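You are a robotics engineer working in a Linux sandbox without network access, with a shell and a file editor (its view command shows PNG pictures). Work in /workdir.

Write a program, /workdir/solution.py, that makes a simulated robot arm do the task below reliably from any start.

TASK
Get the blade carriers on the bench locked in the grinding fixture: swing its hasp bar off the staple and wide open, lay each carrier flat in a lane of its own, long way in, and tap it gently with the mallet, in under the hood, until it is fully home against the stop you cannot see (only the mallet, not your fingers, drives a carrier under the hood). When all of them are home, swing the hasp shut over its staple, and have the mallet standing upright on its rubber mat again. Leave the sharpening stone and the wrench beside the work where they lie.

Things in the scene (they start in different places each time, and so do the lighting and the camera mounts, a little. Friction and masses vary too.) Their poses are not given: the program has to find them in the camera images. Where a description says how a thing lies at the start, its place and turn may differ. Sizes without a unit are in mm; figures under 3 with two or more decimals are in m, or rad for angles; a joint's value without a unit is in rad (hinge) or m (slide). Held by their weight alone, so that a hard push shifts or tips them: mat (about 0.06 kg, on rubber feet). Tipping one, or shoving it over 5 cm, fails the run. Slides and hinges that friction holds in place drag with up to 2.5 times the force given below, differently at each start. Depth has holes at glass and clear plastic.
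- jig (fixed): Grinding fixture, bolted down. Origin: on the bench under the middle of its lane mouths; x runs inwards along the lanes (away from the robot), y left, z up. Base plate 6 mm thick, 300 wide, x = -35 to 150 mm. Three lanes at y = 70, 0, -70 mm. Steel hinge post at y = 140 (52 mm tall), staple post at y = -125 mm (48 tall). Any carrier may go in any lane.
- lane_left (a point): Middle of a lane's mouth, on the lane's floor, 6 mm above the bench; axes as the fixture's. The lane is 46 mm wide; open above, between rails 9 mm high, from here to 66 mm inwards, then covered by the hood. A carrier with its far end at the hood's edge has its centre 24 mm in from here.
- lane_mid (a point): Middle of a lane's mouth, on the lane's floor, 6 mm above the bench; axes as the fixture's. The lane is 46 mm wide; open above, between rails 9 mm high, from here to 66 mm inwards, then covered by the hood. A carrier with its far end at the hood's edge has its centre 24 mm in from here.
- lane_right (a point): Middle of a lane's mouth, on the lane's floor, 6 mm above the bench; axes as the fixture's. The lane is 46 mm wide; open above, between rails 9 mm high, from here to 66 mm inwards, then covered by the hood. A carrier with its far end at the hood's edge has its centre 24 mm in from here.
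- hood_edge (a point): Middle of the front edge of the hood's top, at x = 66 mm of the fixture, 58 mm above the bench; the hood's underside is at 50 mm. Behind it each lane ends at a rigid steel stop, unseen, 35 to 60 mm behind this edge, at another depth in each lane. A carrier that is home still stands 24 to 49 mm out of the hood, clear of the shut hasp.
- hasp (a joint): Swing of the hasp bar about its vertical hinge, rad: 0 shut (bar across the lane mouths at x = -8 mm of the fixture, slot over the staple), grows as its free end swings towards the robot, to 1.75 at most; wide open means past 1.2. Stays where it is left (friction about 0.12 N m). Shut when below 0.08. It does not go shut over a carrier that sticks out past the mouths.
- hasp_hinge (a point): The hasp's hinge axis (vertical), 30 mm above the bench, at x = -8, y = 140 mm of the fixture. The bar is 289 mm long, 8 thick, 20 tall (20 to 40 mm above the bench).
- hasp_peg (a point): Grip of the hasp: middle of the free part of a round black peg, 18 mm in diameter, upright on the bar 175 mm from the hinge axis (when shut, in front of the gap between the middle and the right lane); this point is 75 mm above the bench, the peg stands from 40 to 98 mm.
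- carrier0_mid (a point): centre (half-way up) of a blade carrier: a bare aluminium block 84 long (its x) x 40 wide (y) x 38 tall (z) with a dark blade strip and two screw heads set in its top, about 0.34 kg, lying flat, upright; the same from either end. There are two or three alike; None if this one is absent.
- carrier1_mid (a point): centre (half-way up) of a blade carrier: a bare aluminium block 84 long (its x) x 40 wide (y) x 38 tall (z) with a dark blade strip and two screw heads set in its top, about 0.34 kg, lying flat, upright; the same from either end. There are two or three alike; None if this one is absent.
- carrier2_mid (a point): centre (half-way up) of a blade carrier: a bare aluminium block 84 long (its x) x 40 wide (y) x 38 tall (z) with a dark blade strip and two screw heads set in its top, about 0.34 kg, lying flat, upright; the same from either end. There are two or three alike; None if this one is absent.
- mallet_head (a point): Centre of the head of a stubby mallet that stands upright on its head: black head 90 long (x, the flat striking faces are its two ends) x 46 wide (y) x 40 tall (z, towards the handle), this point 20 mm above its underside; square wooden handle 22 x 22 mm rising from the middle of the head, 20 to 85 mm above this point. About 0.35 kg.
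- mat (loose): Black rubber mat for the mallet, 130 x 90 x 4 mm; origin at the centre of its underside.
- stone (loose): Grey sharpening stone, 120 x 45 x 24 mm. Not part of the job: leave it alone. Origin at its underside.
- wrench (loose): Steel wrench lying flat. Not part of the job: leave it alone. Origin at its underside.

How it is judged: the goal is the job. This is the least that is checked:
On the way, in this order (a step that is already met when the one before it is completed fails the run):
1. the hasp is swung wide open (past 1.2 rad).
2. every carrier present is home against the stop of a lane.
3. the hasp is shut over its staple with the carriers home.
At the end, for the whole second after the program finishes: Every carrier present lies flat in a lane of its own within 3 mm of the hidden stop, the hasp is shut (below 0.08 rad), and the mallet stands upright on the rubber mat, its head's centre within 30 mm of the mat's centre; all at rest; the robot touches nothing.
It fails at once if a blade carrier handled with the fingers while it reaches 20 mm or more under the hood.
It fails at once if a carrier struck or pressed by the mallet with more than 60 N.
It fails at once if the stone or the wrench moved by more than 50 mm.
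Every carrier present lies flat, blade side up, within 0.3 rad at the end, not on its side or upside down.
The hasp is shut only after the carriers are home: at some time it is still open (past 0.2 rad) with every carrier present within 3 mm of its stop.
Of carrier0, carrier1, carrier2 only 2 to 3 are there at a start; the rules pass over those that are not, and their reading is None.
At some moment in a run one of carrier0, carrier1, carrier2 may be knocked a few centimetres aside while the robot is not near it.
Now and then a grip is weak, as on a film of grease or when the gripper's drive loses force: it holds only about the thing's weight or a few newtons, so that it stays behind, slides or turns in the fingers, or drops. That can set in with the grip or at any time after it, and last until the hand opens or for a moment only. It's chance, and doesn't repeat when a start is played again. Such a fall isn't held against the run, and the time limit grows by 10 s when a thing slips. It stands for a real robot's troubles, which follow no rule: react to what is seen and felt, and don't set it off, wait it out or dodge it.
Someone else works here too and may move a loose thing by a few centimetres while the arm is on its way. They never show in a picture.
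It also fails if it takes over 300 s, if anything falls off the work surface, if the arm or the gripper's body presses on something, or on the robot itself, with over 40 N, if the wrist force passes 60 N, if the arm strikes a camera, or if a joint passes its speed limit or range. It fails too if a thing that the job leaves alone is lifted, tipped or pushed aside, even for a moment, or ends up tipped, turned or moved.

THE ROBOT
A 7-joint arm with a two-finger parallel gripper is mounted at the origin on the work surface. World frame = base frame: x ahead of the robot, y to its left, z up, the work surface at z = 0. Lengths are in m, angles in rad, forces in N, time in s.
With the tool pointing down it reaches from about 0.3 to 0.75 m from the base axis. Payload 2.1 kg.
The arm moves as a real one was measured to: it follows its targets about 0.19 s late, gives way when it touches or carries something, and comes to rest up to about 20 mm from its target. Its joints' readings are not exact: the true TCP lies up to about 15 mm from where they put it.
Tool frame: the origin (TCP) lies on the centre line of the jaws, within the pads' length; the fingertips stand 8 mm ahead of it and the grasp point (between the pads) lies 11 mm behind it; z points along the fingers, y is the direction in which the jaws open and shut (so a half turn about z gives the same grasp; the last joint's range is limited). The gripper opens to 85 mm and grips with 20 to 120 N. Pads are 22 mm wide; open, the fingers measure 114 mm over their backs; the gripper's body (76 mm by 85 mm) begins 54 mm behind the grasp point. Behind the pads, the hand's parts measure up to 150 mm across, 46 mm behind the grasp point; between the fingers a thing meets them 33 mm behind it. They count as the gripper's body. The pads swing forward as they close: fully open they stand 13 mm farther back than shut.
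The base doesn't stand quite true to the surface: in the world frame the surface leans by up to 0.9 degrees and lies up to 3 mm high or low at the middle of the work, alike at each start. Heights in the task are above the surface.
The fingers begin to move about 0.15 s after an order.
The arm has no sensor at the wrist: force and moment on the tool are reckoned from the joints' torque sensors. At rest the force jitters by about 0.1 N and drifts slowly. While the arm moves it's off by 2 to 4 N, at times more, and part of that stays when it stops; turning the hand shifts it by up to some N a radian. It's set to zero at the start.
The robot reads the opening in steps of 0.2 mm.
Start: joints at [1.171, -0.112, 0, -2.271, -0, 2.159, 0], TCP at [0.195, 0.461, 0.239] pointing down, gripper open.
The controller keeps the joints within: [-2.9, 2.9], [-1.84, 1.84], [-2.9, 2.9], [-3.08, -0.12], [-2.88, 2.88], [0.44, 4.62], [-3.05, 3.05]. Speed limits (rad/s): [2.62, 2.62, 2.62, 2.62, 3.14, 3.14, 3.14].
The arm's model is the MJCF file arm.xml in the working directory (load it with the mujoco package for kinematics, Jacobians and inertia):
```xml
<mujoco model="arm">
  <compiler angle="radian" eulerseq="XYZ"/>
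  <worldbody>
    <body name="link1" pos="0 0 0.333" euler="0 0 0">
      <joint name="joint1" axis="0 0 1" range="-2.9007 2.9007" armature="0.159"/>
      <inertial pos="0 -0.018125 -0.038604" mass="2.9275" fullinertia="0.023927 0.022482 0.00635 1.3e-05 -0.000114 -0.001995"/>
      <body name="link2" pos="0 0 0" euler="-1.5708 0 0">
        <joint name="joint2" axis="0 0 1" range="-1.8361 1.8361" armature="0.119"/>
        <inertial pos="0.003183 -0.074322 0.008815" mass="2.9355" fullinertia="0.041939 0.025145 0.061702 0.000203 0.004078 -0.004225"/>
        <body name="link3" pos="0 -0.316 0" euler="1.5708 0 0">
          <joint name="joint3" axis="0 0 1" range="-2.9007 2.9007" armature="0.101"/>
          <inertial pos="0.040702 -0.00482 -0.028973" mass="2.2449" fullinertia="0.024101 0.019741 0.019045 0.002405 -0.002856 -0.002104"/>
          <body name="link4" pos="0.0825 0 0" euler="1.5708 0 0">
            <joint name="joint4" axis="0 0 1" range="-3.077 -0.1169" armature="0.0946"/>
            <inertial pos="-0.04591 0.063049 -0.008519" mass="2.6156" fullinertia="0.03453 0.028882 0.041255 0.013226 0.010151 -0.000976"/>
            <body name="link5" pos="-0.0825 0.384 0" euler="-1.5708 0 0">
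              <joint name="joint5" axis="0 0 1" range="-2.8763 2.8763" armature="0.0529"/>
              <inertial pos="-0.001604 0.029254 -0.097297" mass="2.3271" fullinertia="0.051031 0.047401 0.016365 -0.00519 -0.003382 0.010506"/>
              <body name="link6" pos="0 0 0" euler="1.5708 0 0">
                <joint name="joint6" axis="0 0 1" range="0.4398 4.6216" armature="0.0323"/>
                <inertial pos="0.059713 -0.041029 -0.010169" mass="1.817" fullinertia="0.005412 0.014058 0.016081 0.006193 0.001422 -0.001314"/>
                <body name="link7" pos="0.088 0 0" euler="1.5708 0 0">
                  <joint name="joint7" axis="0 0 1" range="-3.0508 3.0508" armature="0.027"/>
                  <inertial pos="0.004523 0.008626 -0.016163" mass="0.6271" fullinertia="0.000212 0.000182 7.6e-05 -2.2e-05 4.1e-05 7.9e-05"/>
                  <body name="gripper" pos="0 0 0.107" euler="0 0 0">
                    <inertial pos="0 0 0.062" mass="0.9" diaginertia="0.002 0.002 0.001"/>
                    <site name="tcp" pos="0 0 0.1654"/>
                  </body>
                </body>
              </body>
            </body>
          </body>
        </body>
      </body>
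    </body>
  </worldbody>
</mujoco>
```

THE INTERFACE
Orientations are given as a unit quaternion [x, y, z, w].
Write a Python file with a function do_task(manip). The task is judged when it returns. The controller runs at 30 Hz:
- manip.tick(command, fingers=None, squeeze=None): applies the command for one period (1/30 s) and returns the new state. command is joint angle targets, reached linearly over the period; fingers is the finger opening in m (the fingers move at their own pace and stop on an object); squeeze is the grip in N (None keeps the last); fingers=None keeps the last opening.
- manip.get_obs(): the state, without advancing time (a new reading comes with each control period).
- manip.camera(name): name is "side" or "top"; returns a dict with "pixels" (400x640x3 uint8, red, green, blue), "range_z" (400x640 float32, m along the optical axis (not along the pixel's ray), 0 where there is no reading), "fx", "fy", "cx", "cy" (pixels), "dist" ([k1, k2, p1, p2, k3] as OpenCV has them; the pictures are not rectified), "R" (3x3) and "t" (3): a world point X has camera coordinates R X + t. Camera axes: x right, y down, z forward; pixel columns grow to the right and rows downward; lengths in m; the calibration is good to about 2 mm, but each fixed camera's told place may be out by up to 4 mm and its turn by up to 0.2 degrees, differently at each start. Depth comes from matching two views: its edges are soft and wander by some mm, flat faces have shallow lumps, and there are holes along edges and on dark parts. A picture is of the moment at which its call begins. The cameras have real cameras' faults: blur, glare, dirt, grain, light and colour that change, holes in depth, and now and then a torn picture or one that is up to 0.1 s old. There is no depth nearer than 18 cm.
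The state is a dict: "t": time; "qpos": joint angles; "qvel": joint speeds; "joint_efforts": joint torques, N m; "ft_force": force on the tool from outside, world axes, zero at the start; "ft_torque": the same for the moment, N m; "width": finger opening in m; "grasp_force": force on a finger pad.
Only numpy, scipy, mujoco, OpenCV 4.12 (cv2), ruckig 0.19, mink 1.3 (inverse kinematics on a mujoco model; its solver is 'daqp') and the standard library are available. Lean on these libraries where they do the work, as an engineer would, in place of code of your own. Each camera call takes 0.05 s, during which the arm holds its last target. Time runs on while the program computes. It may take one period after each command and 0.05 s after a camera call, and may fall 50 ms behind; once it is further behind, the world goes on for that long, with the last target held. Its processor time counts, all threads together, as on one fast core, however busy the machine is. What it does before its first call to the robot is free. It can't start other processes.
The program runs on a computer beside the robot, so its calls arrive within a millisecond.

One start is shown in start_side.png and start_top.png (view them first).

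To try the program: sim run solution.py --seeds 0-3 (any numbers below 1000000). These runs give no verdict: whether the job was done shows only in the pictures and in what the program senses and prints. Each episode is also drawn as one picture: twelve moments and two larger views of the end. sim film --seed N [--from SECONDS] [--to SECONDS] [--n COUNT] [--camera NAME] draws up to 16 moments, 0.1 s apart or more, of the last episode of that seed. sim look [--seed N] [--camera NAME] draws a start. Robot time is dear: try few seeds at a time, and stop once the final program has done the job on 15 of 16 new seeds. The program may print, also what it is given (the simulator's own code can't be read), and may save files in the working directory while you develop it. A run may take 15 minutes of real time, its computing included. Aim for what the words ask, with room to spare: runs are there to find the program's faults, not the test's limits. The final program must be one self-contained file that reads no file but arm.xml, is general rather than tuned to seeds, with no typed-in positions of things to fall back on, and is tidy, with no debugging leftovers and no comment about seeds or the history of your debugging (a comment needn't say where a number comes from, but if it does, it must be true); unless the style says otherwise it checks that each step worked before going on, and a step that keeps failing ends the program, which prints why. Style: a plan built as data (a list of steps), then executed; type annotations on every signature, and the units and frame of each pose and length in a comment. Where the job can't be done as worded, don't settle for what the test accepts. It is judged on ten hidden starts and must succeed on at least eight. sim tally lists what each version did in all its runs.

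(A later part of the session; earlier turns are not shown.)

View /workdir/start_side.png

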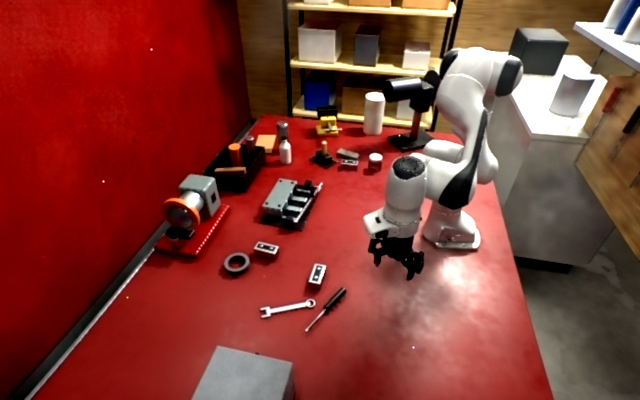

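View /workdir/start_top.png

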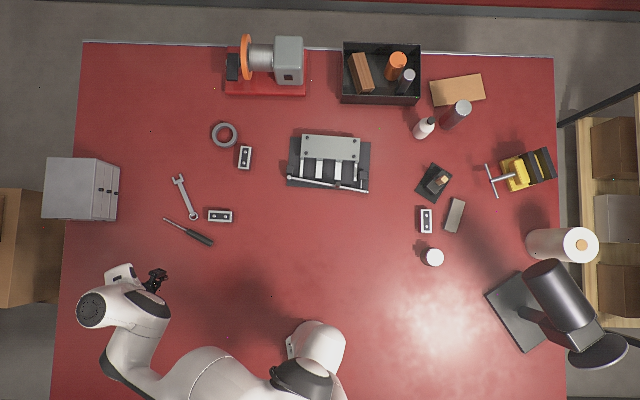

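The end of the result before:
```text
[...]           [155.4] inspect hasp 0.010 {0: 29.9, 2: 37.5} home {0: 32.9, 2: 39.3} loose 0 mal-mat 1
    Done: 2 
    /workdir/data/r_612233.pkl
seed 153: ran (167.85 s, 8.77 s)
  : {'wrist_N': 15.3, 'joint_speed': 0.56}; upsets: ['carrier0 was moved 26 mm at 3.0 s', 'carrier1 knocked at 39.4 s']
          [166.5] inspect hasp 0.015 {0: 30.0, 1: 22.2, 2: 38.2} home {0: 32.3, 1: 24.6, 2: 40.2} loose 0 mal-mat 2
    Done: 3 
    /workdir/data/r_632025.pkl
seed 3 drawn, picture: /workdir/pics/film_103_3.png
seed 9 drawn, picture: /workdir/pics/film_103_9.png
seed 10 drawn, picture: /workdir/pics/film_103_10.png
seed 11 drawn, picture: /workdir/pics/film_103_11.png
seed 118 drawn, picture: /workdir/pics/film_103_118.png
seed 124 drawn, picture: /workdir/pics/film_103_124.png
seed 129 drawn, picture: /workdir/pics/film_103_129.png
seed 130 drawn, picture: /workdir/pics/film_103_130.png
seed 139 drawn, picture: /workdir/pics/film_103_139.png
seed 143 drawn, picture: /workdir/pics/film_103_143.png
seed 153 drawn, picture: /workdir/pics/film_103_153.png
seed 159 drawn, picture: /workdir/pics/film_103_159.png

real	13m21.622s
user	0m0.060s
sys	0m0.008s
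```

```bash
cd /workdir; sed -n '/^seed 130: /,/take the mallet/p' dev/o.txt | cut -c1-170; cat > dev/t6.py <<'E'
from ld import *
from plot import plot
P=[]
for n in (542350,612233):
  log,V,F=load(n);log=[l for l in log if 11<l['t']][:480]
  G=lambda k:np.array([l[k] for l in log]);t=G('t');p=S.local(F,G('pose'))*1e3;r=S.local(F,G('ref'))*1e3
  P+=[('x,y',np.c_[p[:,1],r[:,1],p[:,0]].clip(0,140)),('z',np.c_[p[:,2],r[:,2]].clip(-20,50)),('F',G('ft_force')@S.turn(F[3]))]
plot('pics/p.png',t,P,H=170)
log,V,F=load(498006)
cv2.imwrite('pics/m.png',np.hstack([crop(v,S.shifted(F,0,.05,.04),90,5) for t,v in V if 50<t<81]))
E
python dev/t6.py
```

View /workdir/pics/p.png

View /workdir/pics/m.png

```text
seed 130: ran (161.87 s, 9.03 s of it while the program computed)
  peaks (forces smoothed over 0.04 s; joint_speed as a share of its limit): {'wrist_N': 17.43, 'joint_speed': 0.58}; upsets: ['carrier0 was moved 34 mm at 2.7 s', 'carrie
  printed:
      0.5 s: find the things
      1.6 s: touch off on the fixture
          [21.7] inspect hasp 0.090 {} home {} loose 2 mal-mat 6
     21.7 s: open the hasp
          [34.0] inspect hasp 1.430 {} home {} loose 2 mal-mat 6
     34.0 s: lay carrier 1 in a lane
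          [41.8] pick_up [0.58   0.454  0.015  0.5769] 0.074 gave [1.7 0.4 2. ] w 0.0380 f 103
          [49.7] land 0.7
          [53.5] inspect hasp 1.430 {} home {} loose 2 mal-mat 6
             failed: the check afterwards shows it undone
          [54.5] inspect hasp 1.430 {} home {} loose 2 mal-mat 6
     54.5 s: lay carrier 1 in a lane
          [61.9] pick_up [ 0.458  -0.0305  0.0235 -0.2914] 0.064 gave [1.1 0.1 1.5] w 0.0376 f 104
          [67.3] land 13.8
          [70.4] land 14.8
          [73.7] land 14.6
          [75.8] land 14.6
          [79.5] inspect hasp 1.430 {0: -27.7} home {} loose 1 mal-mat 6
     79.5 s: lay carrier 2 in a lane
          [88.5] pick_up [ 0.4923 -0.3568  0.015   0.2363] 0.074 gave [-0.5  0.4  0.7] w 0.0380 f 103
          [94.7] land -0.4
          [98.3] inspect hasp 1.430 {0: -27.6, 2: -27.6} home {} loose 0 mal-mat 6
     98.3 s: take the mallet
```

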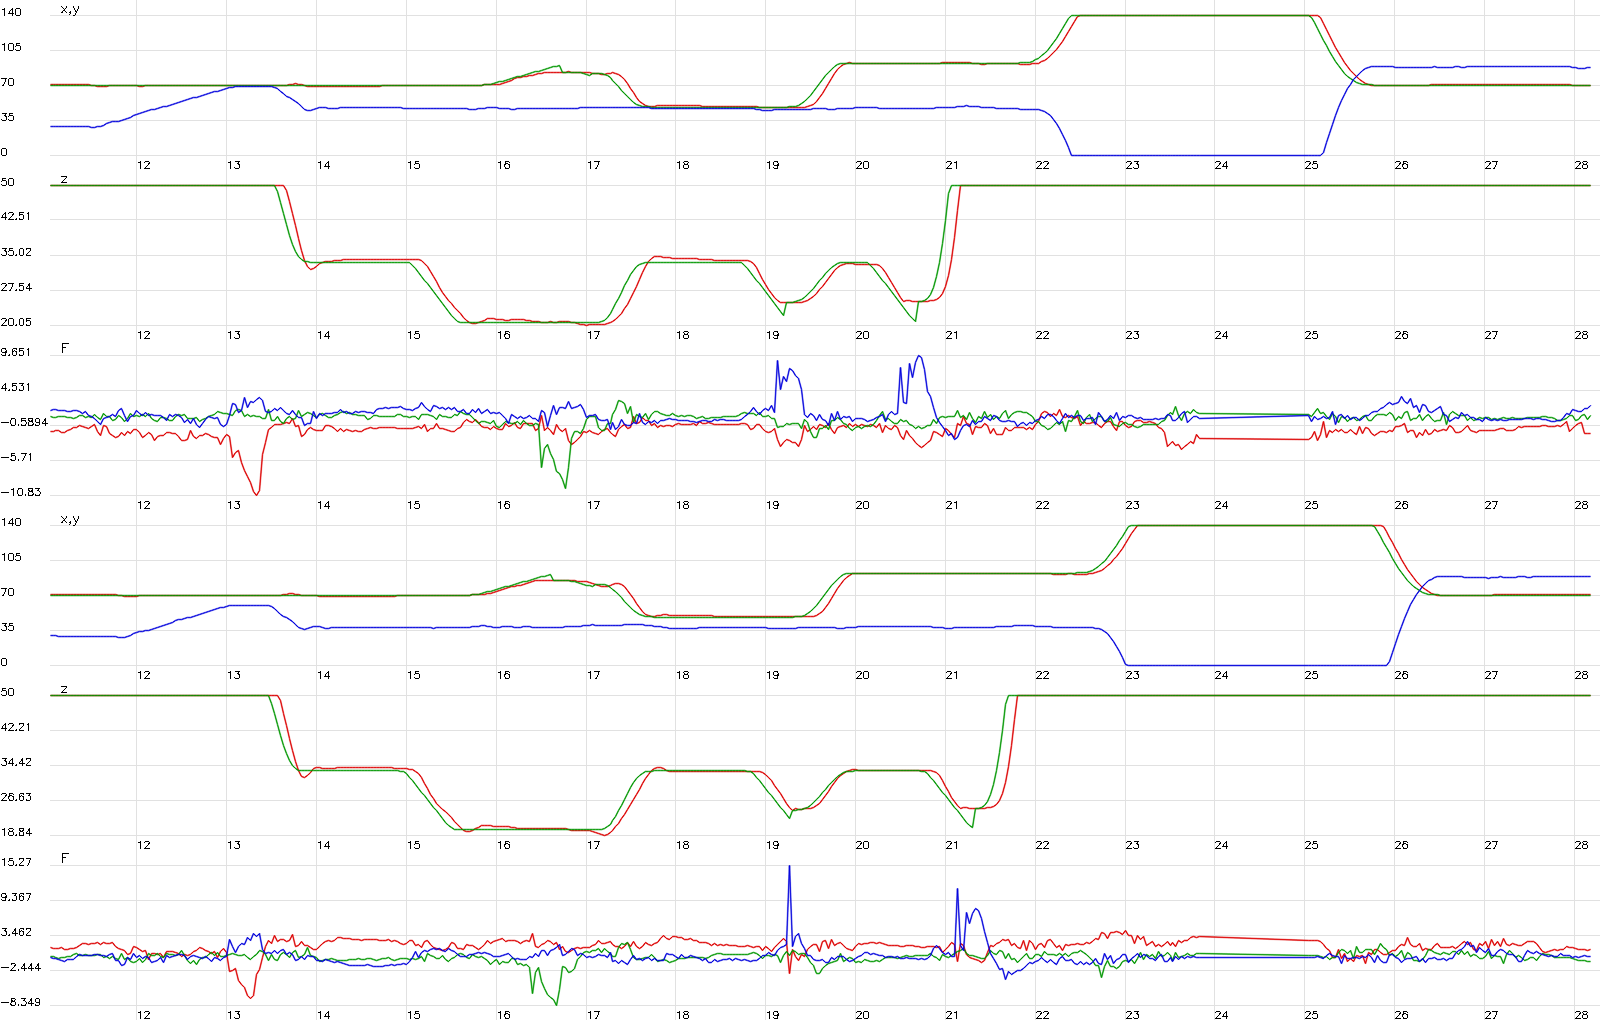

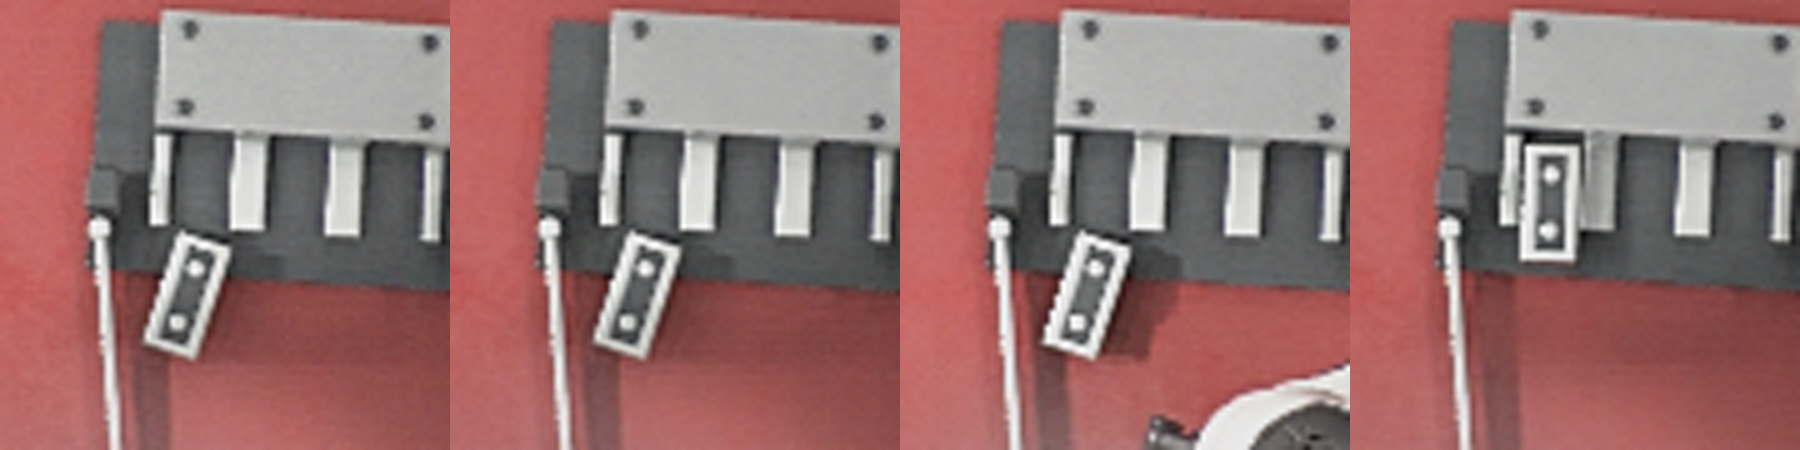

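```bash
cd /workdir; PYTHONPATH=dev python - <<'E'
from ed import edit
edit('solution.py',
("""        contact = arm.feel(spot(*place), CREEP, TOUCH)
        if contact is None:
            raise StepFailed("the fixture is not where it was seen")
""","""        back = arm.target - spot(*place)
        contact = arm.feel(spot(*place), CREEP, TOUCH)
        if contact is None:
            raise StepFailed("the fixture is not where it was seen")
        arm.move(arm.target + 0.006 * back / np.linalg.norm(back), SLOW)  # the next touch starts unloaded
"""),
("    arm.move(spot(HOOD_FRONT + 0.02, y, HOOD_TOP + 0.008), BRISK)\n",""),
("""    print(f"Done: {job.count} carriers are home, the hasp is shut and the mallet stands on its mat.")
""","""    stand_out = {lane: round(1000 * (HOOD_FRONT - end), 1) for lane, end in job.seated.items()}
    print(f"Done: {job.count} carriers home (mm out of the hood, by lane: {stand_out}), "
          f"hasp at {job.hasp:.3f} rad, mallet {1000 * apart(job.mallet, job.mat):.0f} mm from the mat's centre.")
"""))
E
sed -n '/^# -* arm/,$p' solution.py | head -330; awk 'length>115{print FILENAME": "FNR": "length}' solution.py
```

```bash
cd /workdir; sed -n '/^# -* arm/,$p' solution.py | tail -n +331
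```

```text
# --------------------------------------------------------------------------------------- arm

# The arm as springs and dampers at the tool (world axes: N/m, N m/rad and those times s) and in
# the joints (N m/rad, N m s/rad) with dry friction (N m), rounded from a fit to its motion.
TOOL_STIFFNESS, TOOL_DAMPING = np.repeat([330.0, 26.0], 3), np.repeat([28.0, 3.3], 3)
JOINT_STIFFNESS = np.array([72.0, 56.0, 74.0, 43.0, 60.0, 41.0, 15.0])
JOINT_DAMPING = np.array([8.5, 9.3, 9.0, 10.0, 6.0, 4.1, 1.9])
JOINT_FRICTION = np.array([0.8, 1.3, 0.7, 0.9, 1.7, 1.2, 0.6])
GAIN, INTEGRAL_GAIN, RATE_GAIN, FRICTION_SHARE = 1.1, 4.0, 0.11, 0.85  # 1, 1/s, s, 1
JOINT_SPEED = 2.2  # rad/s, the most that is commanded
TIP = 0.008  # m, shut fingertips ahead of the TCP
TURN_RADIUS = 0.25  # m of path that a radian of yaw counts for
DOWN = np.diag([1.0, -1.0, -1.0])


class Arm:
    """Moves the hand in the bench frame, making up for the arm's lag, sag and friction."""

    def __init__(self, manip: Any, bench: Bench) -> None:
        self.manip, self.bench = manip, bench
        self.state = manip.get_obs()
        model = mujoco.MjModel.from_xml_path("arm.xml")
        self.measured, self.wanted, self.scratch = (
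            mink.Configuration(model, self.state["qpos"]) for _ in range(3))
        self.reach_task = mink.FrameTask("tcp", "site", position_cost=1.0, orientation_cost=0.3)
        self.elbow_task = mink.PostureTask(model, cost=[0, 0, 0.05, 0, 0, 0, 0])
        self.elbow_task.set_target(np.zeros(7))
        self.limits = [mink.ConfigurationLimit(model, min_distance_from_limits=0.08)]
        self.offset = np.zeros(3)  # m (outwards, sideways, up): joint readings less the camera's view
        self.recent = deque([self.wanted.q] * 4, maxlen=4)  # rad, the last wanted joint angles
        self.command = self.wanted.q  # rad
        self.integral = np.zeros(7)  # rad
        self.forces = deque([self.state["ft_force"]], maxlen=3)  # N, world axes
        self.target = self.pose
        self.held_width: float | None = None  # m, of the thing that should be in the hand

    def offset_at(self, point: Array) -> Array:
        """The reading offset (m, bench axes) at a point; it turns with the arm about its base."""
        return turn(np.arctan2(point[1], point[0])) @ self.offset

    @property
    def pose(self) -> Pose:
        """Where the hand is."""
        tool = self.measured.get_transform_frame_to_world("tcp", "site").as_matrix()
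        tip = (tool[:3, 3] + TIP * tool[:3, 2] - self.bench.origin) @ self.bench.rotation
        return np.r_[tip - self.offset_at(tip), np.arctan2(tool[1, 0], tool[0, 0])]

    @property
    def force(self) -> Array:
        """Smoothed force on the hand (N, bench axes)."""
        return np.mean(self.forces, axis=0) @ self.bench.rotation

    @property
    def width(self) -> float:
        """The fingers' opening (m)."""
        return float(self.state["width"])

    def solve(self, configuration: mink.Configuration, pose: Pose, rounds: int) -> Array:
        """Bring a configuration to the hand pose; returns its joint angles (rad)."""
        rotation = self.bench.rotation @ turn(pose[3]) @ DOWN
        place = self.bench.rotation @ (pose[:3] + self.offset_at(pose) + [0, 0, TIP]) + self.bench.origin
        self.reach_task.set_target(mink.SE3.from_rotation_and_translation(mink.SO3.from_matrix(rotation), place))
        for _ in range(rounds):
            rates = mink.solve_ik(configuration, [self.reach_task, self.elbow_task], DT, "daqp",
                                  damping=1e-4, limits=self.limits)
            configuration.integrate_inplace(rates, DT)
        return configuration.q

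    def tick(self, pose: Pose) -> None:
        """Track a hand pose for one period."""
        self.target = pose
        q = self.solve(self.wanted, pose, 2)
        speed = (q - self.recent[-1]) / DT
        acceleration = (q - 2 * self.recent[-1] + self.recent[-2]) / DT ** 2
        error = self.recent[-3] - self.state["qpos"]  # a command takes two periods to act
        speed_error = (self.recent[-2] - self.recent[-4]) / (2 * DT) - self.state["qvel"]
        self.recent.append(q)
        if np.linalg.norm(self.force) < LOADED:
            self.integral = np.clip(self.integral + INTEGRAL_GAIN * DT * np.clip(error, -0.01, 0.01), -0.2, 0.2)
        jacobian = self.wanted.get_frame_jacobian("tcp", "site")
        stiffness = jacobian.T * TOOL_STIFFNESS @ jacobian + np.diag(JOINT_STIFFNESS)
        damping = jacobian.T * TOOL_DAMPING @ jacobian + np.diag(JOINT_DAMPING)
        torque = (self.wanted.get_inertia_matrix() @ acceleration + damping @ speed
                  + FRICTION_SHARE * JOINT_FRICTION * np.tanh((speed + 2.4 * error) / 0.005))
        command = q + np.linalg.solve(stiffness, torque) + GAIN * error + RATE_GAIN * speed_error + self.integral
        change = command - self.command
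        self.command = self.command + change / max(1.0, abs(change).max() / (JOINT_SPEED * DT))
        self.send()

    def send(self, fingers: float | None = None, squeeze: float | None = None) -> None:
        """Apply the present joint command for one period, with an opening (m) and a grip (N)."""
        self.state = self.manip.tick(self.command, fingers, squeeze)
        self.measured.update(self.state["qpos"])
        self.forces.append(self.state["ft_force"])

    def follow(self, path: Callable[[float], Pose], length: float, speed: float,
               stop: Callable[[], bool] | None = None) -> bool:
        """Run along path(0..1), length m long, at up to speed (m/s). True if stop() ended it."""
        timing, now, then = ruckig.Ruckig(1, DT), ruckig.InputParameter(1), ruckig.OutputParameter(1)
        now.current_position, now.target_position = [0.0], [max(length, 1e-5)]
        now.max_velocity, now.max_acceleration, now.max_jerk = [speed], [0.8], [4.0]
        result, lost = ruckig.Result.Working, False
        limit, integral = max(OVERLOAD, np.linalg.norm(self.force) + TOUCH), self.integral
        while result == ruckig.Result.Working:
            result = timing.update(now, then)
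            then.pass_to_input(now)
            self.tick(path(then.new_position[0] / now.target_position[0]))
            if np.linalg.norm(self.force) > limit:
                self.integral = integral
                self.restart(self.pose)
                raise StepFailed("the hand ran into something")
            lost = lost or (self.held_width is not None and self.width < self.held_width / 2)
            if lost:
                now.control_interface = ruckig.ControlInterface.Velocity  # brakes to rest
            elif stop is not None and stop():
                return True
        if lost:
            self.held_width = None
            raise StepFailed("it slipped out of the fingers")
        return False

    def move(self, goal: Pose, speed: float, stop: Callable[[], bool] | None = None) -> bool:
        """Go straight to goal at up to speed (m/s). True if stop() ended the move."""
        start, change = self.target, goal - self.target
        length = float(np.linalg.norm(change * [1, 1, 1, TURN_RADIUS]))
        return self.follow(lambda s: start + s * change, length, speed, stop)

    def swing(self, goal: Pose, speed: float = FAST) -> None:
        """Go to goal on an arc round the base, at up to speed (m/s)."""
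        start, end = (np.r_[np.hypot(*p[:2]), np.arctan2(p[1], p[0]), p[2:]] for p in (self.target, goal))

        def path(s: float) -> Pose:
            radius, bearing, z, yaw = start + s * (end - start)
            return np.array([radius * np.cos(bearing), radius * np.sin(bearing), z, yaw])

        scale = [1.4, max(start[0], end[0]), 1, TURN_RADIUS]
        self.follow(path, float(np.linalg.norm((end - start) * scale)), speed)

    def rise(self, z: float = TRAVEL_Z) -> None:
        """Go straight up to z (m), if the hand is below it."""
        if self.target[2] < z:
            self.move(at_height(self.target, z), FAST if self.held_width is None else BRISK)

    def settle(self, within: float = 0.0007) -> None:
        """Wait, for a second at most, until the hand stays within some distance (m) of its target."""
        calm = 0
        for _ in range(30):
            self.tick(self.target)
            error = (self.pose - self.target) * [1, 1, 0.5, 0.1]
            calm = calm + 1 if np.linalg.norm(error) < within else 0
            if calm == 3:
                return

    def feel(self, goal: Pose, speed: float, limit: float) -> Pose | None:
        """Go straight towards goal until something resists with limit (N). Returns the hand's
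        pose at that contact, after easing off, or None if the way was free."""
        way = (goal - self.target)[:3]
        way = way / max(np.linalg.norm(way), 1e-9)
        rest, integral = self.force, self.integral
        if not self.move(goal, speed, lambda: (rest - self.force) @ way > limit):
            return None
        contact = self.pose
        self.integral = integral
        self.restart(self.target + np.r_[way * ((contact - self.target)[:3] @ way), 0.0])
        return contact

    def restart(self, pose: Pose) -> None:
        """Make pose the target without treating the jump to it as motion."""
        self.recent.extend([self.solve(self.wanted, pose, 3)] * 4)
        self.tick(pose)

    def fingers(self, opening: float, squeeze: float | None = None) -> None:
        """Move the fingers to an opening (m) with a grip (N) and wait until they stop. Meanwhile
        the arm is left to give way."""
        self.held_width = None
        widths: deque[float] = deque(maxlen=5)
        for count in range(60):
            self.send(opening, squeeze)
            widths.append(self.width)
            if count > 9 and np.ptp(widths) < 0.0005:
                return

    def grip(self, width: float, squeeze: float) -> None:
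        """Close with a grip (N) on a thing of some width (m), and check that it is there."""
        opening = self.width
        self.fingers(0.0, squeeze)
        found = self.width
        if abs(found - width) > 0.005:
            self.fingers(opening)
            raise StepFailed(f"the fingers closed to {found * 1000:.0f} mm, not {width * 1000:.0f} mm")
        self.held_width = width
        self.restart(np.r_[self.pose[:2], self.target[2:]])

    @cached_property
    def stands(self) -> tuple[Array, Array, Array]:
        """Hand poses to wait in; for each the centres (m) of spheres round the arm; their radii (m)."""
        poses, centres = [], []
        for radius in np.arange(0.32, 0.58, 0.02):
            self.solve(self.scratch, np.array([radius, 0.0, TRAVEL_Z, 0.0]), 12)
            shoulder, elbow, wrist, head, flange = (self.scratch.data.body(name).xpos for name in
                                                    ("link2", "link4", "link5", "link7", "gripper"))
            spheres = np.vstack([np.linspace(shoulder, elbow, 4), np.linspace(elbow, wrist + [0, 0.04, 0], 6),
                                 head + [0, 0, 0.06], head, flange + [0, 0, 0.03], flange - [0, 0, 0.10]])
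            for bearing in np.arange(-1.0, 1.01, 0.05):
                pose = np.r_[turn(bearing) @ [radius, 0.0, TRAVEL_Z], 0.0]
                if abs(pose[1]) < 0.42:
                    poses.append(pose)
                    centres.append(spheres @ turn(bearing).T)
        return np.array(poses), np.array(centres), np.array([0.10] * 10 + [0.06, 0.06, 0.09, 0.08])

    def stand_clear(self, points: Array, eyes: list[Array], towards: Pose) -> None:
        """Go, as near towards as may be, to where the arm hides none of the points from the eyes (m)."""
        poses, centres, radii = self.stands
        room = np.full(len(poses), 0.01)  # m, from the arm to the nearest line of sight
        for eye in eyes:
            for point in points:
                sight = (eye - point) / np.linalg.norm(eye - point)
                gaps = np.linalg.norm(np.cross(centres - point, sight), axis=-1) - radii
                room = np.minimum(room, gaps.min(axis=1))
        best = poses[np.argmin(apart(poses, towards) - 30 * room)]
        self.rise()
        self.swing(np.r_[best[:3], towards[3]])
        self.settle(0.003)


# ------------------------------------------------------------------------- state of the job

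def corners(pose: Pose, size: tuple[float, float, float]) -> Array:
    """The top corners (m, bench frame) of a block of size (m) that stands at pose."""
    return placed(pose, [[x * size[0] / 2, y * size[1] / 2, size[2]] for x in (-1, 1) for y in (-1, 1)])


class Job:
    """The robot, and what it has last seen and felt of the scene."""

    def __init__(self, manip: Any) -> None:
        self.manip = manip
        shots = [manip.camera("top") for _ in range(7)]
        self.bench = find_bench(shots)
        self.view = View(shots, self.bench)  # the latest top view
        self.side_eye = self.look("side", 1).eye  # m
        self.arm = Arm(manip, self.bench)
        self.fixture = self.mallet = self.mat = np.zeros(4)  # poses; set by the first step
        self.first_count = 0  # carriers seen at the start
        self.touched_off = False
        self.hasp = self.hasp_felt = 0.0  # rad: as last seen, and where the hand last let go
        self.loose: list[Pose] = []  # carriers that are not in a lane
        self.seated: dict[int, float] = {}  # lane: x of its carrier's near end (m, fixture frame)
        self.home: dict[int, float] = {}  # lane: that x when the carrier met its stop
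        self.has_mallet = False
        self.mallet_on_mat = False  # as seen since it was last gripped
        self.last_aim = np.zeros(4)  # hand pose of the last attempt to pick something up
        self.put_back: Pose | None = None  # hand pose that sets the held thing down safely

    @property
    def count(self) -> int:
        """How many carriers there are, with any that came into view after the start."""
        return min(max(self.first_count, len(self.seated) + len(self.loose)), len(LANES))

    def look(self, camera: str, count: int = 5) -> View:
        """A fresh view made of count pictures."""
        view = View([self.manip.camera(camera) for _ in range(count)], self.bench)
        if camera == "top":
            self.view = view
        return view

    def note_loose(self) -> None:
        """Update the loose carriers from the latest view, remembering those that the arm hides."""
        def in_lane(pose: Pose) -> bool:
            x, y, z = local(self.fixture, pose)
            under_hood = (HOOD_FRONT + 0.012 < x + CARRIER[0] / 2 < HOOD_BACK
                          and abs(y) < HOOD_HALF_WIDTH and z < RAIL_TOP)
            return under_hood or any(np.hypot(x - end - CARRIER[0] / 2, y - LANES[lane]) < 0.02
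                                     for lane, end in self.seated.items())

        seen = [pose for pose in find_carriers(self.view) if not in_lane(pose)]
        hidden = [pose for pose in self.loose if all(apart(pose, other) > 0.04 for other in seen)
                  and self.view.sample(self.view.covered, corners(pose, CARRIER)).any()]
        self.loose = seen + [pose for pose in hidden if not in_lane(pose)]

    def inspect(self, with_mallet: bool = False) -> None:
        """Stand clear and look at the hasp, the lanes, the loose carriers and perhaps the mallet."""
        lanes = grid(-0.05, 0.07, -0.12, 0.12, CARRIER[2], 0.06).reshape(-1, 3)  # m, fixture frame
        bar = grid(0.12, 0.24, -0.03, 0.03, BAR_TOP, 0.06).reshape(-1, 3)  # m, hasp frame
        points = [placed(self.fixture, lanes), placed(hasp_frame(self.fixture, self.hasp_felt), bar)]
        if with_mallet:
            points.append(corners(self.mallet, MAT))
        self.arm.stand_clear(np.vstack(points), [self.view.eye], np.r_[self.arm.target[:3], 0.0])
        self.look("top")
        self.hasp = find_hasp(self.view, self.fixture)
        self.seated = find_seated(self.view, self.fixture)
        self.home = {lane: end for lane, end in self.home.items()
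                     if lane in self.seated and self.seated[lane] > end - 0.005}
        self.note_loose()
        if with_mallet:
            self.mallet_on_mat = False
            self.mallet = find_mallet(self.view)
            self.mat = find_mat(self.view, self.mat)
            self.mallet_on_mat = bool(apart(self.mallet, self.mat) < 0.018)

    def look_closely(self, outline: Array, hand: Pose) -> View:
        """Look at a thing (outline in m) from beside the hand pose; returns the side view."""
        self.arm.stand_clear(outline, [self.view.eye, self.side_eye], hand)
        side = self.look("side", 3)
        self.look("top")
        return side

    def all_home(self) -> bool:
        """Whether every carrier has met its stop and still lies there."""
        return len(self.home) >= self.count


# ------------------------------------------------------------------------ handling of things

def hand_pose(thing: Pose, z: float, yaw: float = 0.0) -> Pose:
    """The hand at z (m) and yaw (rad) in a thing's frame, turned the way the wrist prefers."""
    bearing = np.arctan2(thing[1], thing[0])
    return np.r_[thing[:2], thing[2] + z, bearing + fold(thing[3] + yaw - bearing)]


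def lower(arm: Arm, goal: Pose) -> None:
    """Go down to goal, which should meet nothing."""
    arm.settle(0.002)
    if arm.feel(goal, SLOW, BUMP) is not None:
        raise StepFailed("something was in the way")
    arm.settle()


def pick_up(job: Job, hand: Pose, opening: float, width: float, outline: Array, side: View) -> None:
    """Grip a thing of some width (m) at the hand pose, coming down with an opening (m), unless
solution.py: 927: 117
solution.py: 995: 116
solution.py: 1028: 118
```

```text
    it has left the outline (m) in which the side view showed it."""
    arm = job.arm
    arm.send(opening)
    arm.swing(at_height(hand, TRAVEL_Z))
    arm.move(at_height(hand, min(outline[0, 2] + 0.06, TRAVEL_Z)), BRISK)
    arm.settle(0.003)
    confirmed = apart(hand, job.last_aim) < 0.004  # the top camera saw it there twice; the side one can err
    job.last_aim = hand
    if not confirmed and has_moved(side, job.look("side", 3), outline):
        raise StepFailed("it was moved while the hand was on its way")
    lower(arm, hand)
    arm.grip(width, 100.0)


def obstacles(job: Job) -> Array:
    """Points (m) on top of what is in the latest view, and of what is known but may be hidden."""
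    fixture = [grid(HOOD_FRONT, HOOD_BACK, -HOOD_HALF_WIDTH, HOOD_HALF_WIDTH, HOOD_TOP, 0.021),
               grid(-0.01, 0.04, -0.15, 0.15, POST_TOP, 0.025)]
    hasp = np.vstack([np.linspace([0, 0, BAR_TOP], [BAR_LENGTH, 0, BAR_TOP], 15), [PEG_ARM, 0, PEG_TOP]])
    things = np.vstack([job.view.clutter, placed(hasp_frame(job.fixture, job.hasp), hasp),
                        *(placed(job.fixture, part.reshape(-1, 3)) for part in fixture),
                        *(corners(pose, CARRIER) for pose in job.loose), corners(job.mallet, HANDLE)])
    return things[apart(things, job.mallet) > 0.06] if job.has_mallet else things


def carry(job: Job, hand: Pose, margin: float = 0.022) -> None:
    """Carry the held thing to above the hand pose, only a margin (m) over what is on the way, so
    that it has not far to fall."""
    arm = job.arm
    hang, yaw = (MALLET_GRIP_Z, np.pi / 2) if job.has_mallet else (CARRIER_GRIP_Z, 0.0)  # m, rad in the hand
    things = obstacles(job)
    on_route = np.zeros(len(things), bool)
    for pose in np.linspace(arm.target, hand, 25):
        x, y, _ = abs(local(shifted(pose, yaw=yaw), things).T)
        on_route |= np.where(things[:, 2] > HOOD_TOP + 0.01, np.hypot(x, y) < 0.085, (x < 0.057) & (y < 0.045))
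    z = things[on_route, 2].max(initial=STONE_TOP) + margin + hang
    arm.move(shifted(arm.target, z=0.012), SLOW)
    arm.rise(z)
    if arm.feel(at_height(hand, max(z, hand[2] + 0.01)), CARRYING, BUMP) is not None:
        raise StepFailed("what the hand carried ran into something")


def let_go(job: Job) -> None:
    """Open the fingers a little, and expect the thing that they held to be under them."""
    here = at_height(job.arm.target, 0.0)
    if job.has_mallet:
        job.mallet = shifted(here, yaw=np.pi / 2)
    else:
        job.loose.append(here)
    job.arm.fingers(CARRIER[1] + 0.009)
    job.has_mallet, job.put_back = False, None


def set_down(job: Job, hand: Pose, margin: float = 0.022) -> None:
    """Carry the held thing, a margin (m) over what is on the way, and stand it at the hand pose."""
    carry(job, hand, margin)
    land(job.arm, hand)
    let_go(job)


def land(arm: Arm, hand: Pose) -> float:
    """Lower the held thing until it rests; returns how far (m) above the hand pose that was."""
    arm.settle()
    contact = None
    if arm.target[2] > hand[2] + 0.025:
        contact = arm.feel(shifted(hand, z=0.018), SLOW, TOUCH + 2)
    if contact is None:
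        arm.settle()
        contact = arm.feel(shifted(hand, z=-0.015), CREEP, TOUCH + 2)
    if contact is None:
        raise StepFailed("nothing bore it where it should rest")
    return float(contact[2] - hand[2])


def recover(job: Job) -> None:
    """After a failure: empty the hand safely, rise and look at the fixture again."""
    arm = job.arm
    if job.put_back is not None and arm.held_width is not None:
        try:
            set_down(job, job.put_back, margin=0.05)  # it may have slid down in the fingers
        except StepFailed:
            if arm.held_width is not None:
                land(arm, at_height(arm.target, job.put_back[2]))
            let_go(job)
    elif job.put_back is not None:
        let_go(job)
    elif arm.held_width is not None:
        arm.fingers(arm.width + 0.03)
    arm.rise()
    if job.first_count:
        job.inspect()


# ------------------------------------------------------------------------------------- steps

def survey(job: Job) -> None:
    """Find everything that the job is about."""
    view = job.look("top", 7)
    job.fixture = find_fixture(view)
    job.hasp = find_hasp(view, job.fixture)
    job.mallet = find_mallet(view)
    job.mat = find_mat(view, job.mallet)
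    job.note_loose()
    job.first_count = len(job.loose)


def touch_off(job: Job) -> None:
    """Touch the hood and a lane's rails with the shut fingers, to learn by how much the joint
    readings and the camera disagree; the lanes are too narrow for either alone."""
    arm, y = job.arm, LANES[0]
    error = np.zeros(3)  # m, fixture axes: where things are felt less where they are seen

    def spot(*place: float) -> Pose:
        return shifted(job.fixture, *(error + place))

    def touch(*place: float) -> Array:
        arm.settle()
        back = arm.target - spot(*place)
        contact = arm.feel(spot(*place), CREEP, TOUCH)
        if contact is None:
            raise StepFailed("the fixture is not where it was seen")
        arm.move(arm.target + 0.006 * back / np.linalg.norm(back), SLOW)  # the next touch starts unloaded
        return local(job.fixture, contact)

    arm.send(0.0, 60.0)
    arm.swing(spot(HOOD_FRONT + 0.022, y, TRAVEL_Z))
    arm.move(spot(HOOD_FRONT + 0.022, y, HOOD_TOP + 0.028), BRISK)
    error[2] = touch(HOOD_FRONT + 0.022, y, HOOD_TOP - 0.03)[2] - HOOD_TOP
    arm.move(spot(0.028, y, HOOD_TOP + 0.008), BRISK)
    lower(arm, spot(0.028, y, HOOD_TOP - 0.012))
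    error[0] = touch(HOOD_FRONT + 0.02, y, HOOD_TOP - 0.012)[0] + PAD_WIDTH / 2 - HOOD_FRONT

    x, z = HOOD_FRONT / 2, LANE_FLOOR + 0.004
    for aside in (0.0, -0.022, 0.022):
        arm.move(spot(x, y + aside, RAIL_TOP + 0.008), BRISK)
        arm.settle()
        if arm.feel(spot(x, y + aside, z), CREEP, TOUCH) is None:
            left, right = (touch(x, y + aside + reach, z)[1] for reach in (0.04, -0.04))
            if left - right > 0.02:
                error[1] = (left + right) / 2 - y
                break
    else:
        raise StepFailed("the fingers did not get between the rails")
    arm.move(spot(x, y, RAIL_TOP + 0.008), BRISK)
    arm.rise()
    shift = turn(job.fixture[3]) @ error  # m, bench axes
    arm.offset = shift @ turn(np.arctan2(arm.target[1], arm.target[0]))
    arm.restart(arm.target - np.r_[shift, 0.0])
    job.touched_off = True
    job.inspect()


def in_sweep(job: Job, carrier: Pose, margin: float = 0.004) -> bool:
    """Whether the bar would come within a margin (m) of a carrier if the hasp were opened."""
    ends = local(hasp_frame(job.fixture, 0.0), corners(carrier, CARRIER))  # m, frame of the shut hasp
    x, y, _ = np.vstack([np.linspace(ends, ends[order], 5) for order in ([1, 0, 3, 2], [2, 3, 0, 1])]).T
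    angle = -np.arctan2(y, x)
    return bool(np.any((np.hypot(x, y) < BAR_LENGTH + margin) & (angle > job.hasp) & (angle < HASP_WIDE + 0.03)))


def way_is_clear(job: Job) -> bool:
    """Whether the hasp is open, or can open without pushing a carrier along."""
    return job.hasp > HASP_OPEN or not any(in_sweep(job, pose) for pose in job.loose)


def clear_way(job: Job) -> None:
    """Move a carrier out of the hasp's sweep, to a near spot with room round it."""
    carrier = take_carrier(job, next(pose for pose in job.loose if in_sweep(job, pose)))
    things = obstacles(job)
    things = things[(apart(things, carrier) < 0.3) & (box(local(carrier, things), 0.12, 0.076) < 0.5)]
    spots = [carrier + np.r_[step, 0.0] for step in grid(-0.14, 0.14, -0.14, 0.14, -carrier[2], 0.02).reshape(-1, 3)]
    spots = [spot for spot in spots if 0.35 < np.hypot(*spot[:2]) < 0.7 and not in_sweep(job, spot, 0.02)]
    spot = max(spots, key=lambda s: 5 * apart(things, s).min(initial=0.075) - apart(s, carrier), default=carrier)
    set_down(job, job.put_back + spot - carrier)
    job.inspect()


def swing_hasp(job: Job, goals: tuple[float, ...]) -> None:
    """Swing the hasp by its peg to each angle (rad) in turn; at zero, ease it onto its staple."""
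    arm, shutting = job.arm, goals[-1] == 0.0

    def on_peg(angle: float, radius: float = PEG_ARM) -> Pose:
        return shifted(hasp_frame(job.fixture, angle), x=radius, z=PEG_GRIP_Z, yaw=np.pi)

    def hand_angle(hand: Pose) -> float:
        x, y, _ = local(hasp_frame(job.fixture, 0.0), hand)
        return float(-np.arctan2(y, x))

    def sweep(end: float, speed: float, limit: float) -> None:
        start, rest, integral = hand_angle(arm.target), arm.force, arm.integral
        twist = arm.target[3] - on_peg(start)[3]

        def push() -> Array:  # N, hasp frame
            return (arm.force - rest) @ turn(hasp_frame(job.fixture, hand_angle(arm.target))[3])

        def path(s: float) -> Pose:  # its radius yields to any pull along the bar
            pull = push()[0] - np.clip(push()[0], -3.0, 3.0)
            radius = apart(arm.target, hasp_frame(job.fixture, 0.0)) + 0.0015 * pull * DT
            return shifted(on_peg(start + s * (end - start), radius), yaw=twist)

        if arm.follow(path, abs(end - start) * PEG_ARM, speed, lambda: abs(push()[1]) > limit):
            arm.integral = integral
            arm.restart(arm.pose)
        arm.settle(0.002)

    arm.send(0.065)
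    arm.swing(at_height(on_peg(job.hasp), TRAVEL_Z))
    arm.move(at_height(on_peg(job.hasp), PEG_TOP + 0.012), BRISK)
    lower(arm, on_peg(job.hasp))
    arm.grip(0.018, 40.0)
    if job.hasp < HASP_OPEN and not shutting:
        job.look("top")
        job.note_loose()
        if not way_is_clear(job):
            raise StepFailed("a carrier has come into the hasp's way")
    for goal in goals:
        sweep(max(goal, 0.12), 0.12, JAM)
    if shutting and hand_angle(arm.pose) < 0.2:
        sweep(-0.06, CREEP, TOUCH + 3)
    job.hasp_felt = hand_angle(arm.pose)
    arm.fingers(0.045)
    job.inspect(with_mallet=shutting)


def carrier_grip(job: Job, carrier: Pose) -> tuple[Pose, float]:
    """The hand pose and opening (m) that keep the fingers clearest of a carrier's neighbours."""
    things = local(carrier, job.view.clutter[apart(job.view.clutter, carrier) < 0.15])  # m, carrier frame
    sights = local(carrier, job.view.eye) - things
    on_top = things + sights * (CARRIER[2] - things[:, 2:]) / sights[:, 2:]  # its soft edge trails along these
    own = sum(box(points, CARRIER[0] + 0.024, CARRIER[1] + 0.024) for points in (things, on_top)) > 0.5
    things = things[~own & (things[:, 2] > 0.014)]

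    def room(choice: tuple[float, float]) -> float:
        along, opening = choice
        reach = np.where(things[:, 2] > 0.06, 0.075, opening / 2 + FINGER_THICKNESS)
        gaps = np.maximum(abs(things[:, 0] - along) - PAD_WIDTH / 2, abs(things[:, 1]) - reach)
        return float(gaps.min(initial=0.01))

    along, opening = max([(a, o) for a in (0.0, 0.01, -0.01, 0.02, -0.02) for o in (0.074, 0.064, 0.054)], key=room)
    return hand_pose(shifted(carrier, x=along), CARRIER_GRIP_Z), opening


def take_carrier(job: Job, expected: Pose) -> Pose:
    """Grip the carrier that lies at or near the expected pose; returns where it lay."""
    side = job.look_closely(corners(expected, (0.11, 0.07, CARRIER[2])), hand_pose(expected, 0.0))
    job.note_loose()
    carrier = min(job.loose, key=partial(apart, expected), default=expected)
    if carrier is expected or apart(carrier, expected) > 0.1:
        job.loose = [pose for pose in job.loose if pose is not expected]
        raise StepFailed("the carrier is not where it was")
    hand, opening = carrier_grip(job, carrier)
    pick_up(job, hand, opening, CARRIER[1], corners(carrier, CARRIER), side)
    job.put_back = hand
    job.loose = [pose for pose in job.loose if pose is not carrier]
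    return carrier


def lay_carrier(job: Job) -> None:
    """Lay a loose carrier in a free lane, just short of the hood."""
    arm = job.arm
    for y in (0.4, -0.4):  # m: the arm may be hiding it, so look from either side
        if not job.loose:
            arm.swing(np.array([0.25, y, TRAVEL_Z, 0.0]))
            arm.settle(0.003)
            job.look("top")
            job.note_loose()
    if not job.loose:
        raise StepFailed("a carrier is missing, or does not lie blade side up")
    expected = min(job.loose, key=partial(apart, arm.target))
    along, across, _ = local(hasp_frame(job.fixture, job.hasp), corners(expected, CARRIER)).T  # m, hasp frame
    if along.mean() > 0.08 and along.min() < BAR_LENGTH and abs(across).min() < 0.028:
        swing_hasp(job, (HASP_WIDEST,) if across.mean() > 0 else (HASP_WIDEST, HASP_OPEN + 0.08))  # room for a finger
        expected = min(job.loose, key=partial(apart, expected), default=expected)
    carrier = take_carrier(job, expected)

    free = [y for lane, y in enumerate(LANES) if lane not in job.seated]
    y = min(free, key=lambda y: abs(y - local(job.fixture, carrier)[1]))  # m, fixture frame, as is x
    x = HOOD_FRONT - 0.010 - CARRIER[0] / 2 - local(job.put_back, carrier)[0]
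    seat = shifted(job.fixture, x, y, LANE_FLOOR + CARRIER_GRIP_Z)
    carry(job, seat)
    high = land(arm, seat)
    if high > HOOD_TOP - RAIL_TOP:  # its far end came down on the hood
        seat = shifted(seat, x=-0.02)
        arm.move(shifted(seat, z=high + 0.008), SLOW)
        high = land(arm, seat)
    for aside in (0.004, -0.004, 0.0):  # it rests on a rail, or has slid down in the fingers
        if high < 0.6 * (RAIL_TOP - LANE_FLOOR):
            break
        arm.rise(seat[2] + high + 0.005)
        arm.move(shifted(seat, y=aside, z=high + 0.005), SLOW)
        high = land(arm, shifted(seat, y=aside))
    if high > 0.02:
        raise StepFailed("the carrier does not go down into the lane")
    let_go(job)
    job.inspect()


def take_mallet(job: Job) -> None:
    """Grip the mallet's handle with the jaws in line with the head, so that they back each tap."""
    side = job.look_closely(np.vstack([corners(job.mallet, (0.13, 0.09, HEAD[2])), corners(job.mallet, HANDLE)]),
                            hand_pose(job.mallet, 0.0, np.pi / 2))
    job.mallet = find_mallet(job.view)
    with suppress(StepFailed):  # the arm may hide the mat if the mallet stands elsewhere
        job.mat = find_mat(job.view, job.mat)
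    outline = np.vstack([corners(job.mallet, (0.04, 0.04, z)) for z in (HANDLE[2], HEAD[2])])
    pick_up(job, hand_pose(job.mallet, MALLET_GRIP_Z, np.pi / 2), 0.07, HANDLE[0], outline, side)
    job.has_mallet, job.mallet_on_mat = True, False
    job.put_back = hand_pose(job.mat, MAT[2] + MALLET_GRIP_Z, np.pi / 2)


def tap_home(job: Job) -> None:
    """Tap the next carrier in by short strokes until two in a row end hard at the same place."""
    arm = job.arm
    lane = min(set(job.seated) - set(job.home))
    yaw = np.copysign(np.pi / 2, arm.target[3] - job.fixture[3])

    def face_at(x: float, y: float = LANES[lane]) -> Pose:  # x, y of the striking face: m, fixture frame
        return shifted(job.fixture, x - HEAD[0] / 2, y, RAIL_TOP + 0.007 + MALLET_GRIP_Z, yaw)

    behind = min(job.seated.values()) - 0.020
    if apart(arm.target, job.mallet) < 0.02 and arm.target[2] < job.mallet[2] + MALLET_GRIP_Z + 0.003:
        carry(job, face_at(behind))
    else:
        arm.move(face_at(behind, local(job.fixture, arm.target)[1]), BRISK)
    lower(arm, face_at(behind))

    end, was_hard = job.seated[lane], False
    for _ in range(12):
        aim = end + 0.020
        hard = arm.feel(face_at(aim), 0.04, TAP)
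        reached = local(job.fixture, arm.pose if hard is None else hard)[0] + HEAD[0] / 2
        arm.move(face_at(reached - 0.009), SLOW)
        arm.settle(0.003)
        if reached < end - 0.005:
            raise StepFailed("the mallet was stopped short of the carrier")
        if reached > HOME_RANGE[1] + 0.010:
            raise StepFailed("the mallet met no stop")
        if hard is not None and was_hard and abs(reached - end) < 0.001:
            if reached < HOME_RANGE[0] - 0.004:
                raise StepFailed("the carrier sticks short of where a stop can be")
            job.home[lane] = reached
            return
        end, was_hard = reached, hard is not None
    raise StepFailed("the taps did not end at one place")


def return_mallet(job: Job) -> None:
    """Stand the mallet on the middle of its mat."""
    if job.has_mallet:
        job.arm.move(job.arm.target - np.r_[turn(job.fixture[3]) @ [0.015, 0, 0], 0.0], BRISK)
    else:
        take_mallet(job)
    set_down(job, job.put_back)
    job.inspect(with_mallet=True)


# -------------------------------------------------------------------------------------- plan

@dataclass(frozen=True)
class Step:
    """Something to do, and how to tell that it is done."""
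    name: str
    act: Callable[[Job], None]
    done: Callable[[Job], bool]


def laid(number: int, job: Job) -> bool:
    """Whether that many carriers, or all there are, lie in lanes."""
    return len(job.seated) >= min(number, job.count)


def tapped(number: int, job: Job) -> bool:
    """Whether that many carriers, or all there are, are home."""
    return len(job.home) >= min(number, job.count)


PLAN = [
    Step("find the things", survey, lambda job: job.first_count >= 2),
    Step("touch off on the fixture", touch_off, lambda job: job.touched_off),
    Step("clear the hasp's way", clear_way, way_is_clear),
    Step("open the hasp", partial(swing_hasp, goals=(HASP_WIDE,)),
         lambda job: job.hasp > HASP_OPEN or job.all_home()),
    *(Step(f"lay carrier {n} in a lane", lay_carrier, partial(laid, n)) for n in (1, 2, 3)),
    Step("take the mallet", take_mallet, lambda job: job.has_mallet or job.all_home()),
    *(Step(f"tap carrier {n} home", tap_home, partial(tapped, n)) for n in (1, 2, 3)),
    Step("stand the mallet on its mat", return_mallet, lambda job: job.mallet_on_mat),
    Step("shut the hasp", partial(swing_hasp, goals=(0.0,)), lambda job: job.hasp < HASP_SHUT),
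]
TRIES = 5  # of any one step


def do_task(manip: Any) -> None:
    """Keep doing the first step of the plan that is not done, so that undone work is redone."""
    cv2.setNumThreads(1)
    job = Job(manip)
    tries = dict.fromkeys(PLAN, 0)
    trouble = None
    while step := next((step for step in PLAN if not step.done(job)), None):
        if tries[step] == TRIES:
            print(f"Giving up: cannot {step.name}: {trouble or 'it does not stay done'}.")
            return
        tries[step] += 1
        print(f"{manip.get_obs()['t']:5.1f} s: {step.name}")
        try:
            step.act(job)
            if not step.done(job):
                raise StepFailed("the check afterwards shows it undone")
        except StepFailed as failure:
            trouble = str(failure)
            print(f"         failed: {trouble}")
            for _ in range(TRIES):
                try:
                    recover(job)
                    break
                except StepFailed as setback:
                    print(f"         while recovering: {setback}")
    stand_out = {lane: round(1000 * (HOOD_FRONT - end), 1) for lane, end in job.seated.items()}
    print(f"Done: {job.count} carriers home (mm out of the hood, by lane: {stand_out}), "
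          f"hasp at {job.hasp:.3f} rad, mallet {1000 * apart(job.mallet, job.mat):.0f} mm from the mat's centre.")
```

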